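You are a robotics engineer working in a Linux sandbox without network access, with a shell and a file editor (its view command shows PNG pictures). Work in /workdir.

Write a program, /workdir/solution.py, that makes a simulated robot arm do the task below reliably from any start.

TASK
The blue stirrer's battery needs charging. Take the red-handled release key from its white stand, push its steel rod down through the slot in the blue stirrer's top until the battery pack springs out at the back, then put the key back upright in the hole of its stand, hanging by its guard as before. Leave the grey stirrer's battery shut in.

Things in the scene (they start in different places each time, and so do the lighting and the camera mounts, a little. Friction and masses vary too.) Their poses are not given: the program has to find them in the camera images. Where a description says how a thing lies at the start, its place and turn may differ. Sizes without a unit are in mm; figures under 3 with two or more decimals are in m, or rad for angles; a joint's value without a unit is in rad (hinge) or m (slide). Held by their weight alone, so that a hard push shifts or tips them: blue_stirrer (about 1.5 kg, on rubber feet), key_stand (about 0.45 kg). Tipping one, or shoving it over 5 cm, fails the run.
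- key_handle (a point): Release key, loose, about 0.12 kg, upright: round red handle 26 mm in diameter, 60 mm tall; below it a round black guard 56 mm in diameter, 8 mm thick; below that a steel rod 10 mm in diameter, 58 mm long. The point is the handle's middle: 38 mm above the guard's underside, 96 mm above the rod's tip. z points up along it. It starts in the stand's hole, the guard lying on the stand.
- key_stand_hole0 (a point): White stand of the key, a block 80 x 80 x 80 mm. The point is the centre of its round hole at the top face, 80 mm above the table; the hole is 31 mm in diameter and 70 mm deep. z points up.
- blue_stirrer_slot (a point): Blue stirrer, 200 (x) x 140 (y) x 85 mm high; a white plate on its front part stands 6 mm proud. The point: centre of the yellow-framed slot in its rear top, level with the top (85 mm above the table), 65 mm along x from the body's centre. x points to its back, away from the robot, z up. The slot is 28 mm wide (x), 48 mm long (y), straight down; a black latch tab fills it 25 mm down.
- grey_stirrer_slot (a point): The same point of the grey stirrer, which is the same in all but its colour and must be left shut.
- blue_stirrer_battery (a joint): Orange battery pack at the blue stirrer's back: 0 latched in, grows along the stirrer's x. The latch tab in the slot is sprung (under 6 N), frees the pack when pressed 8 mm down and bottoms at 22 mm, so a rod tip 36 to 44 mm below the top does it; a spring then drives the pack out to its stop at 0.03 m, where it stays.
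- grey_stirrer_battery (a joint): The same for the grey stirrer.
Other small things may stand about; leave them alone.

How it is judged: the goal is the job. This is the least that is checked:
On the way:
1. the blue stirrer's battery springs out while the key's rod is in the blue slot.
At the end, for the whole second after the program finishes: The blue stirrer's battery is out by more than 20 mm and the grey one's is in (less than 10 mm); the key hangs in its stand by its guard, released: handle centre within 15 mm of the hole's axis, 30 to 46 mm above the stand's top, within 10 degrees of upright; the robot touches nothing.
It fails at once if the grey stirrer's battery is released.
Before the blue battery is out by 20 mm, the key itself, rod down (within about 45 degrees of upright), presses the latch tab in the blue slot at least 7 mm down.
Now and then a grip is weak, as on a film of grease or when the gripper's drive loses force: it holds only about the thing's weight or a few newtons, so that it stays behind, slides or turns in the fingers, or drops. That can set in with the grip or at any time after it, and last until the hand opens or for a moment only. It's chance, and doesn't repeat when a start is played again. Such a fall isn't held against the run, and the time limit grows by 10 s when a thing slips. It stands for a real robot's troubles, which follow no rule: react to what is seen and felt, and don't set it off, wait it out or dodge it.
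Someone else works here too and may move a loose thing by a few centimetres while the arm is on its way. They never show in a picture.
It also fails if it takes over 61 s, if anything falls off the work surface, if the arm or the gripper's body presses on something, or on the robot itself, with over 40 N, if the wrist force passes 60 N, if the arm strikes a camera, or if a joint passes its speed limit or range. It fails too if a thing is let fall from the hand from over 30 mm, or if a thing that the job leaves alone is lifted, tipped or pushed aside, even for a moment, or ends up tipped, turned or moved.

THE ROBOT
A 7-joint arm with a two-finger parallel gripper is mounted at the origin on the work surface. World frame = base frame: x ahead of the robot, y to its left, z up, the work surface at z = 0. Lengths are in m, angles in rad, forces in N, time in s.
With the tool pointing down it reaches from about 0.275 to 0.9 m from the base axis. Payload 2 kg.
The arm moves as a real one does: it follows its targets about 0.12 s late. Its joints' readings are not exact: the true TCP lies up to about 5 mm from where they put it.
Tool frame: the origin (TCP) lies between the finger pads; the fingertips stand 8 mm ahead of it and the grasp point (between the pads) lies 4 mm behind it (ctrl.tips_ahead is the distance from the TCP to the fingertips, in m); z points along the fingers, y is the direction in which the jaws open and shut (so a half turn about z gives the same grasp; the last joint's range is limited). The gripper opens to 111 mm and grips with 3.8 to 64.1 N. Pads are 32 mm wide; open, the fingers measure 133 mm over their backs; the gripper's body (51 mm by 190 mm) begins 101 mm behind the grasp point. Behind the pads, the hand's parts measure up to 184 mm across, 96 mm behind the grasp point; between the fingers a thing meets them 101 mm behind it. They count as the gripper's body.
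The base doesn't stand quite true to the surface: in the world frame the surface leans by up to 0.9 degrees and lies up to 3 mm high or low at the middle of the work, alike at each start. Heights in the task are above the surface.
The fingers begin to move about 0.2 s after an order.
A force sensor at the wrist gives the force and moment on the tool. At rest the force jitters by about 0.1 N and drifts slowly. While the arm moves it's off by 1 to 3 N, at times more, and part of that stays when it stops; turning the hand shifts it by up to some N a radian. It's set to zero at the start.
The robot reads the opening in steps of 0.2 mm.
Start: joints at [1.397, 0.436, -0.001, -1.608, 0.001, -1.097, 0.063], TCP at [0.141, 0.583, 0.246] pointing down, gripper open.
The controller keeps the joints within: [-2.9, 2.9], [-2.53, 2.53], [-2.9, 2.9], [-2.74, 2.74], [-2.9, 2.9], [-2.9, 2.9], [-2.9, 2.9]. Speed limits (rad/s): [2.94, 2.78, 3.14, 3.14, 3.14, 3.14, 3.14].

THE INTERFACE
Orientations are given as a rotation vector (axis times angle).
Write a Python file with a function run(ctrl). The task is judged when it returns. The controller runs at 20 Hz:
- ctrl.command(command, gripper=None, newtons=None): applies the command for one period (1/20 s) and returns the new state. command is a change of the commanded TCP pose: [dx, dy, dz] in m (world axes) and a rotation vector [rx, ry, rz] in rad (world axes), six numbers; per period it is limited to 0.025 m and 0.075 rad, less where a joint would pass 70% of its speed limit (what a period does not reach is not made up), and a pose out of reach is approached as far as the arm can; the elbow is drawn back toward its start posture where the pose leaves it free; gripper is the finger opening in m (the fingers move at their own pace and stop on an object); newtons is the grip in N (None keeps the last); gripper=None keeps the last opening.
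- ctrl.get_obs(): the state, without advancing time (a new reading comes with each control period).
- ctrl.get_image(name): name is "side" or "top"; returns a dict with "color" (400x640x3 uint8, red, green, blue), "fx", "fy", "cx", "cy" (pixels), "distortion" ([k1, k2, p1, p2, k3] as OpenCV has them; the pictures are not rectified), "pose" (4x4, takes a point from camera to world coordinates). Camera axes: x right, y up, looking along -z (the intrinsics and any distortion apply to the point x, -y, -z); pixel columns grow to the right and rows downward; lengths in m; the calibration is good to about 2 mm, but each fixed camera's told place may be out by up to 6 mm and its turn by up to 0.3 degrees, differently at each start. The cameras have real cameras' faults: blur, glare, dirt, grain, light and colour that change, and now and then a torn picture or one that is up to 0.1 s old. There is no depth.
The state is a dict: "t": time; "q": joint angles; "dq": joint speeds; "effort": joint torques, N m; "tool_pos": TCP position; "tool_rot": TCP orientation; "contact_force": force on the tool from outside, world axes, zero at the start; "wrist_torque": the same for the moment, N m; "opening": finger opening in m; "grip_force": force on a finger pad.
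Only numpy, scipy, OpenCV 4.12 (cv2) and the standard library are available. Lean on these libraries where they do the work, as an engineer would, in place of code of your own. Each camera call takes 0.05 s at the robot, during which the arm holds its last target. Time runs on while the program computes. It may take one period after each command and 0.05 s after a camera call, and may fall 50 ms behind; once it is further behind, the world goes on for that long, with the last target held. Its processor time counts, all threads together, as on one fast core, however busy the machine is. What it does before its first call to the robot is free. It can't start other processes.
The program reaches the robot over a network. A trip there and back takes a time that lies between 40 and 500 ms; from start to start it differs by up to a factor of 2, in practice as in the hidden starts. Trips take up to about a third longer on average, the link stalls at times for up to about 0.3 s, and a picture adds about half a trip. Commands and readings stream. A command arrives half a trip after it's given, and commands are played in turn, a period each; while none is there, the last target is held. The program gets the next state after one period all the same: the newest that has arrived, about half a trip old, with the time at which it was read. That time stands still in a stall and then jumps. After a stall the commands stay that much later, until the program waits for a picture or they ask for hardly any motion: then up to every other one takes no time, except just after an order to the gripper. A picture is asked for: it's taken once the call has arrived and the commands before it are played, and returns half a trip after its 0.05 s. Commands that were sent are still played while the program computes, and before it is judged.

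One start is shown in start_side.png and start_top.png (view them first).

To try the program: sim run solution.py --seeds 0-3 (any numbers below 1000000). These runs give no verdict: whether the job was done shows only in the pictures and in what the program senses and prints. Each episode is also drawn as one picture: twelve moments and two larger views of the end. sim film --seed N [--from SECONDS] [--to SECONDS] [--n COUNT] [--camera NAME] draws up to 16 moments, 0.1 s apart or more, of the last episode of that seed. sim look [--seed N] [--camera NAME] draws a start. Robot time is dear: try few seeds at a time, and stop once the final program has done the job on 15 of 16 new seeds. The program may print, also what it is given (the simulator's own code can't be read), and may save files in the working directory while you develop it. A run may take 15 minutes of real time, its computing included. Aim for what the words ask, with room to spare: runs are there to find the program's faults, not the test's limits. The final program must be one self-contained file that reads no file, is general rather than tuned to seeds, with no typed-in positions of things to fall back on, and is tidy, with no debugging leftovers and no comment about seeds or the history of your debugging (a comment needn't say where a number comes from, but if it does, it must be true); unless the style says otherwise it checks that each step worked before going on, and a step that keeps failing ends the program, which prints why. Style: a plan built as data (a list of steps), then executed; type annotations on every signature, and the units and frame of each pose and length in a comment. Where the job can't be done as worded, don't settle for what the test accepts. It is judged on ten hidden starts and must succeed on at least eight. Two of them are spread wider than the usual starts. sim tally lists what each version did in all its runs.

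View /workdir/start_side.png

View /workdir/start_top.png

```bash
cd /workdir; ls -la; sim --help; sim run --help; sim look --help; sim film --help; nproc; python3 -V
```

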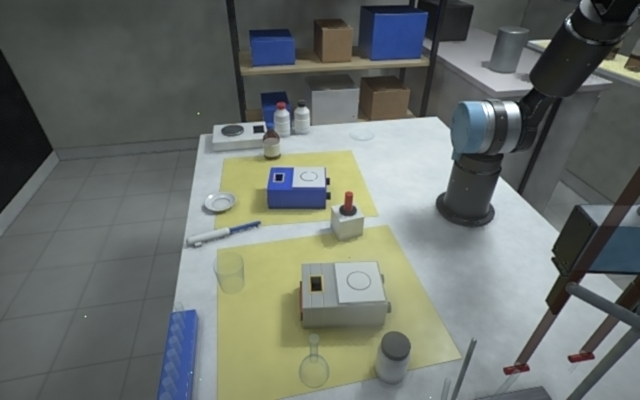

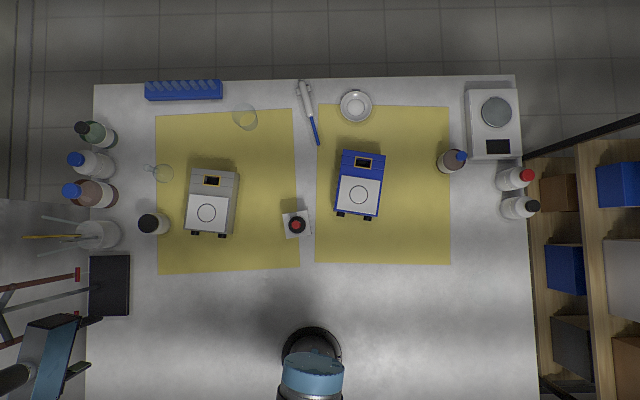

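```text
total 644
drwxr-xr-x  3 agent agent   4096 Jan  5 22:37 .
drwxr-xr-x 23 root  root    4096 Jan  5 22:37 ..
drwxr-xr-x  2 agent agent   4096 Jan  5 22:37 pics
-rw-r--r--  1 agent agent 280683 Jan  1  1970 start_side.png
-rw-r--r--  1 agent agent 361575 Jan  1  1970 start_top.png
usage: sim [-h] {run,look,film,tally} ...

positional arguments:
  {run,look,film,tally}

options:
  -h, --help            show this help message and exit
usage: sim run [-h] [--seeds SEEDS] [--film] program

positional arguments:
  program

options:
  -h, --help     show this help message and exit
  --seeds SEEDS
  --film
usage: sim look [-h] [--seed SEED] [--camera CAMERA]

options:
  -h, --help       show this help message and exit
  --seed SEED
  --camera CAMERA
usage: sim film [-h] [--seed SEED] [--from START] [--to STOP] [--n N]
                [--camera CAMERA]

options:
  -h, --help       show this help message and exit
  --seed SEED
  --from START
  --to STOP
  --n N
  --camera CAMERA
4
Python 3.13.15
```

```bash
cd /workdir; for s in 0 1 2 3 4 5; do sim look --seed $s; done; ls pics; sim tally
```

```text
picture: /workdir/pics/look_1.png
picture: /workdir/pics/look_2.png
picture: /workdir/pics/look_3.png
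picture: /workdir/pics/look_4.png
picture: /workdir/pics/look_5.png
picture: /workdir/pics/look_6.png
look_1.png
look_2.png
look_3.png
look_4.png
look_5.png
look_6.png
no runs yet
```

```bash
cd /workdir; python3 -c "
import cv2,numpy as np
a=[cv2.imread(f'pics/look_{i}.png') for i in range(1,7)]
print(a[0].shape)
cv2.imwrite('m.png',np.vstack(a[:3]));cv2.imwrite('m2.png',np.vstack(a[3:]))"
```

View /workdir/m.png

View /workdir/m2.png

```text
(400, 640, 3)
```

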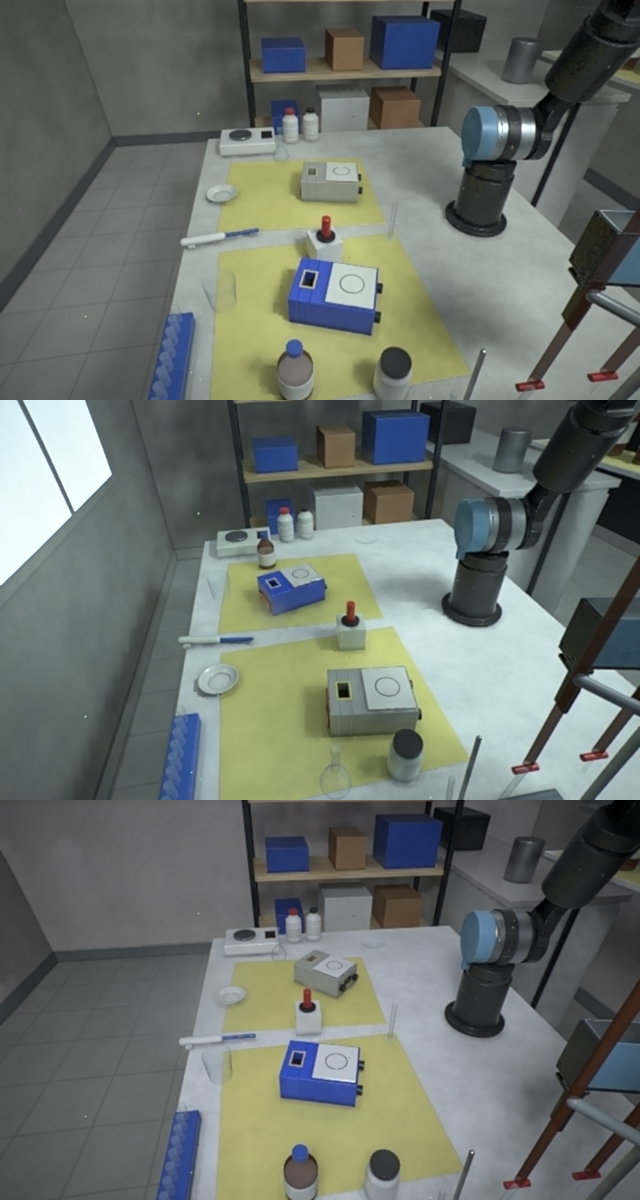

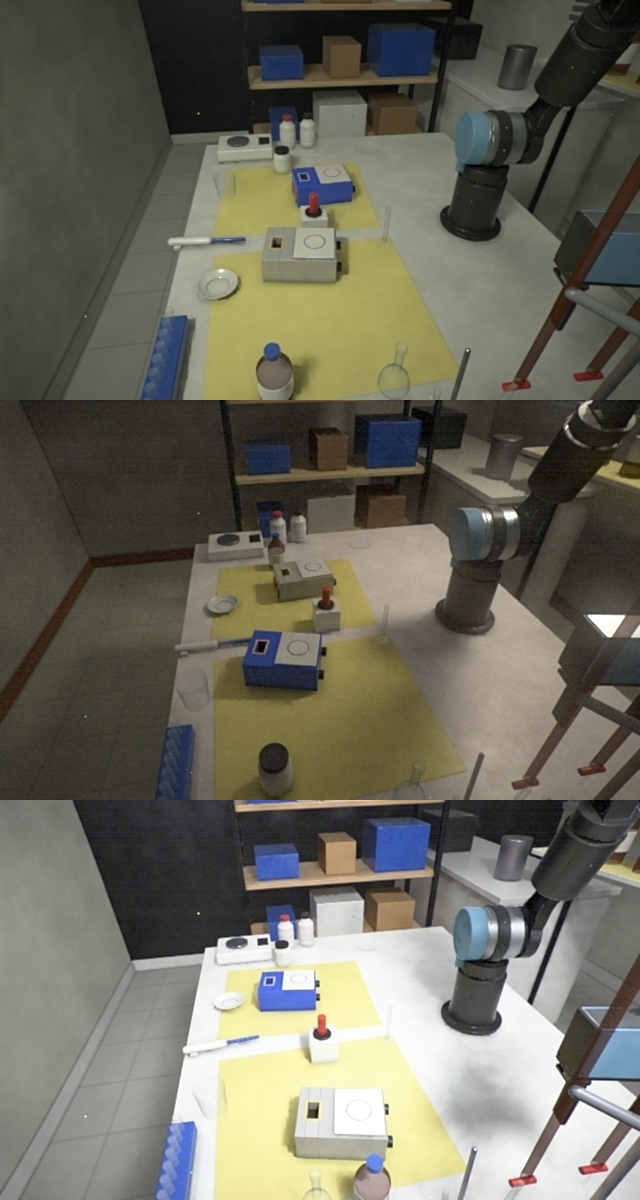

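```bash
cd /workdir; mkdir -p data; cat > probe.py <<'E'
import pickle,time,numpy as np,os
def run(ctrl):
    o=ctrl.get_obs(); out=[]; ts=[]
    for n in ("top","side","top","side"):
        out.append((n,ctrl.get_image(n))); ts.append(ctrl.get_obs()['t'])
    k=len(os.listdir('/workdir/data'))
    print(k,ts,ctrl.tips_ahead)
    if k==0:
        print(o)
        for n,i in out[:2]: print(n,{a:b for a,b in i.items() if a!='color'})
    pickle.dump(out,open(f'/workdir/data/p{time.time_ns()}.pkl','wb'))
E
time sim run probe.py --seeds 0-11; ls data
```

```text
seed 0: ran (2.91 s)
  peaks (forces smoothed over 0.04 s; joint_speed as a share of its limit): {'wrist_N': 0.02, 'joint_speed': 0.0}
  printed:
    1 [0.2667, 0.6833, 1.0583, 1.4667] 0.008
seed 1: ran (2.84 s)
  peaks (forces smoothed over 0.04 s; joint_speed as a share of its limit): {'wrist_N': 0.02, 'joint_speed': 0.0}
  printed:
    3 [0.275, 0.5917, 1.0583, 1.4417] 0.008
seed 2: ran (2.78 s)
  peaks (forces smoothed over 0.04 s; joint_speed as a share of its limit): {'wrist_N': 0.02, 'joint_speed': 0.0}
  printed:
    2 [0.2917, 0.65, 1.0, 1.3833] 0.008
seed 3: ran (2.53 s)
  peaks (forces smoothed over 0.04 s; joint_speed as a share of its limit): {'wrist_N': 0.02, 'joint_speed': 0.0}
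  printed:
    0 [0.225, 0.5, 0.85, 1.1333] 0.008
    {'t': 0.0, 'q': array([ 1.39739166e+00,  4.36303642e-01, -1.13737712e-03, -1.60822987e+00,
            7.20302544e-04, -1.09710961e+00,  6.30035210e-02]), 'dq': array([ 3.76765606e-04,  1.38389276e-03, -6.37473295e-04, -1.54474038e-03,
           -2.35177979e-04, -1.63657574e-03, -3.71360022e-05]), 'effort': array([ 4.44838656e-01, -4.50689615e+01, -1.90819244e+00,  1.51622612e+01,
           -6.63469287e-01, -1.80689289e-02,  1.10671457e-02]), 'tool_pos': array([0.14123396, 0.5831319 , 0.24645015]), 'tool_rot': array([-2.46916584e+00, -1.94223672e+00,  2.26597597e-04]), 'contact_force': array([0., 0., 0.]), 'wrist_torque': array([-0.00170465, -0.00236976, -0.00362378]), 'grip_force': 0.0, 'opening': 0.111241}
    top {'fx': 366.18, 'fy': 366.23, 'cx': 321.49, 'cy': 195.12, 'distortion': array([-0.03299,  0.0374 ,  0.00034, -0.00014, -0.01302]), 'pose': array([[ 0.02349645,  0.99663434, -0.07853609,  0.40968688],
           [-0.99965298,  0.02248635, -0.01372148, -0.03607677],
           [-0.01190931,  0.07883124,  0.99681684,  1.25583278],
           [ 0.        ,  0.        ,  0.        ,  1.        ]])}
    side {'fx': 365.2888888888889, 'fy': 365.2888888888889, 'cx': 319.5, 'cy': 199.5, 'distortion': array([-0.05,  0.06,  0.  ,  0.  ,  0.  ]), 'pose': array([[-0.98872906, -0.08640463,  0.12226646,  0.6478625 ],
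           [ 0.1496671 , -0.54958558,  0.8219218 ,  0.90054011],
           [-0.00382196,  0.83095724,  0.55632316,  0.75347375],
           [ 0.        ,  0.        ,  0.        ,  1.        ]])}
seed 4: ran (2.87 s)
  peaks (forces smoothed over 0.04 s; joint_speed as a share of its limit): {'wrist_N': 0.02, 'joint_speed': 0.0}
  printed:
    4 [0.2917, 0.7083, 1.0667, 1.425] 0.008
seed 5: ran (2.71 s)
  peaks (forces smoothed over 0.04 s; joint_speed as a share of its limit): {'wrist_N': 0.02, 'joint_speed': 0.0}
  printed:
    5 [0.4333, 0.7333, 1.025, 1.3167] 0.008
seed 6: ran (2.64 s)
  peaks (forces smoothed over 0.04 s; joint_speed as a share of its limit): {'wrist_N': 0.02, 'joint_speed': 0.0}
  printed:
    6 [0.175, 0.5417, 0.8417, 1.2667] 0.008
seed 7: ran (2.64 s)
  peaks (forces smoothed over 0.04 s; joint_speed as a share of its limit): {'wrist_N': 0.02, 'joint_speed': 0.0}
  printed:
    6 [0.2417, 0.6, 0.925, 1.25] 0.008
seed 8: ran (2.87 s)
  peaks (forces smoothed over 0.04 s; joint_speed as a share of its limit): {'wrist_N': 0.02, 'joint_speed': 0.0}
  printed:
    8 [0.3, 0.7, 1.1083, 1.4667] 0.008
seed 9: ran (3.07 s)
  peaks (forces smoothed over 0.04 s; joint_speed as a share of its limit): {'wrist_N': 0.02, 'joint_speed': 0.0}
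  printed:
    9 [0.35, 0.7833, 1.1667, 1.65] 0.008
seed 10: ran (2.5 s)
  peaks (forces smoothed over 0.04 s; joint_speed as a share of its limit): {'wrist_N': 0.02, 'joint_speed': 0.0}
  printed:
    10 [0.2083, 0.5, 0.8167, 1.1083] 0.008
seed 11: ran (2.71 s)
  peaks (forces smoothed over 0.04 s; joint_speed as a share of its limit): {'wrist_N': 0.02, 'joint_speed': 0.0}
  printed:
    11 [0.2583, 0.6083, 0.9417, 1.3167] 0.008
12 run
p1799188672501677818.pkl
p1799188672577674882.pkl
p1799188673237646694.pkl
p1799188673352682346.pkl
p1799188677589056626.pkl
p1799188678404020799.pkl
p1799188679814013538.pkl
p1799188679814014318.pkl
p1799188683855874839.pkl
p1799188685145833651.pkl
p1799188685720119792.pkl
p1799188686242965466.pkl

real	0m19.170s
user	0m0.025s
sys	0m0.008s
```

```bash
cd /workdir; cat > v.py <<'E'
import pickle,glob,cv2,numpy as np
D=[pickle.load(open(f,'rb')) for f in sorted(glob.glob('data/p*.pkl'))]
a=[cv2.resize(d[0][1]['color'][70:300,130:490,::-1],None,fx=1.5,fy=1.5,interpolation=cv2.INTER_CUBIC) for d in D]
cv2.imwrite('m.png',np.vstack([np.hstack(a[i:i+3]) for i in range(0,12,3)]))
for d in D: print(d[0][1]['pose'][:3,3].round(3),d[1][1]['pose'][:3,3].round(3))
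E
python3 v.py
```

View /workdir/m.png

```text
[ 0.41  -0.036  1.256] [0.648 0.901 0.753]
[ 0.403 -0.047  1.228] [0.668 0.877 0.753]
[ 0.397 -0.019  1.255] [0.664 0.895 0.789]
[ 0.385 -0.036  1.249] [0.668 0.891 0.767]
[ 0.386 -0.049  1.253] [0.683 0.864 0.782]
[ 0.395 -0.024  1.241] [0.651 0.888 0.773]
[ 0.422 -0.05   1.243] [0.668 0.877 0.766]
[ 0.382 -0.046  1.233] [0.65  0.872 0.773]
[ 0.417 -0.028  1.246] [0.682 0.878 0.792]
[ 0.396 -0.037  1.254] [0.681 0.893 0.776]
[ 0.422 -0.046  1.26 ] [0.685 0.895 0.792]
[ 0.392 -0.044  1.26 ] [0.675 0.874 0.796]
```

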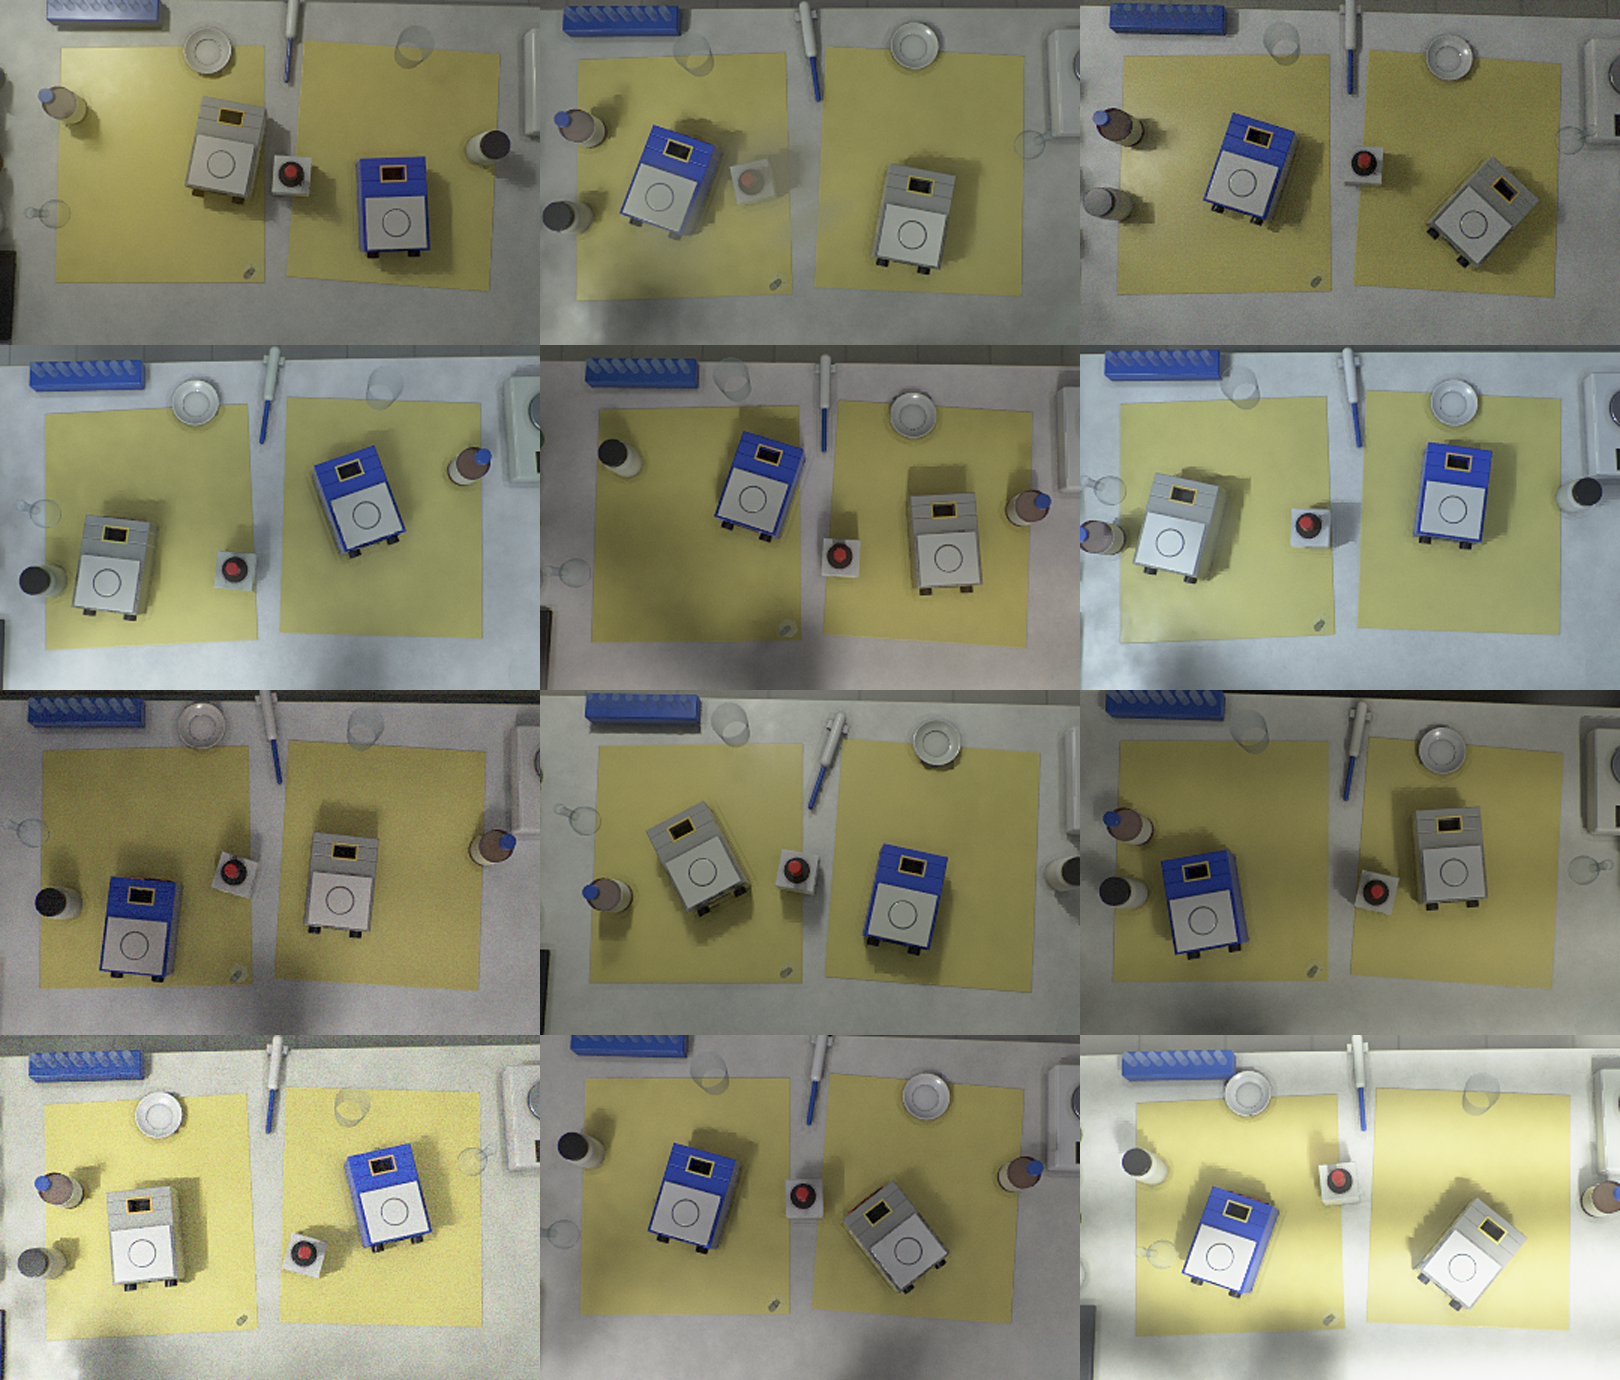

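```bash
cd /workdir; cat > v2.py <<'E'
from v import D
import cv2,numpy as np
def crop(im,c,r=45):
    return cv2.resize(cv2.getRectSubPix(np.ascontiguousarray(im[...,::-1]),(2*r,2*r),c),(450,450),interpolation=cv2.INTER_CUBIC)
rows=[]
for k,(bt,kt) in {5:((380,168),(283,190)),3:((368,172),(287,220)),11:((230,205),(302,166))}.items():
    top,side=D[k][0][1],D[k][1][1]
    def tos(p,z):
        d=top['pose'][:3,:3]@np.array([(p[0]-top['cx'])/top['fx'],-(p[1]-top['cy'])/top['fy'],-1]);o=top['pose'][:3,3]
        P=o+d*(z-o[2])/d[2];c=side['pose'][:3,:3].T@(P-side['pose'][:3,3]);print(P)
        return (float(320+365*c[0]/-c[2]),float(200+365*c[1]/c[2]))
    rows.append(np.hstack([crop(top['color'],bt),crop(top['color'],kt,25),crop(side['color'],tos(bt,.085),55),crop(side['color'],tos(kt,.1),30)]))
cv2.imwrite('m.png',np.vstack(rows))
E
python3 v2.py | tail -6
```

View /workdir/m.png

```text
[ 0.59465958 -0.2306651   0.085     ]
[0.52663936 0.0785693  0.1       ]
[ 0.58985934 -0.18240584  0.085     ]
[0.44007366 0.07854177 0.1       ]
[0.48736301 0.27166674 0.085     ]
[0.6102475  0.03759738 0.1       ]
```

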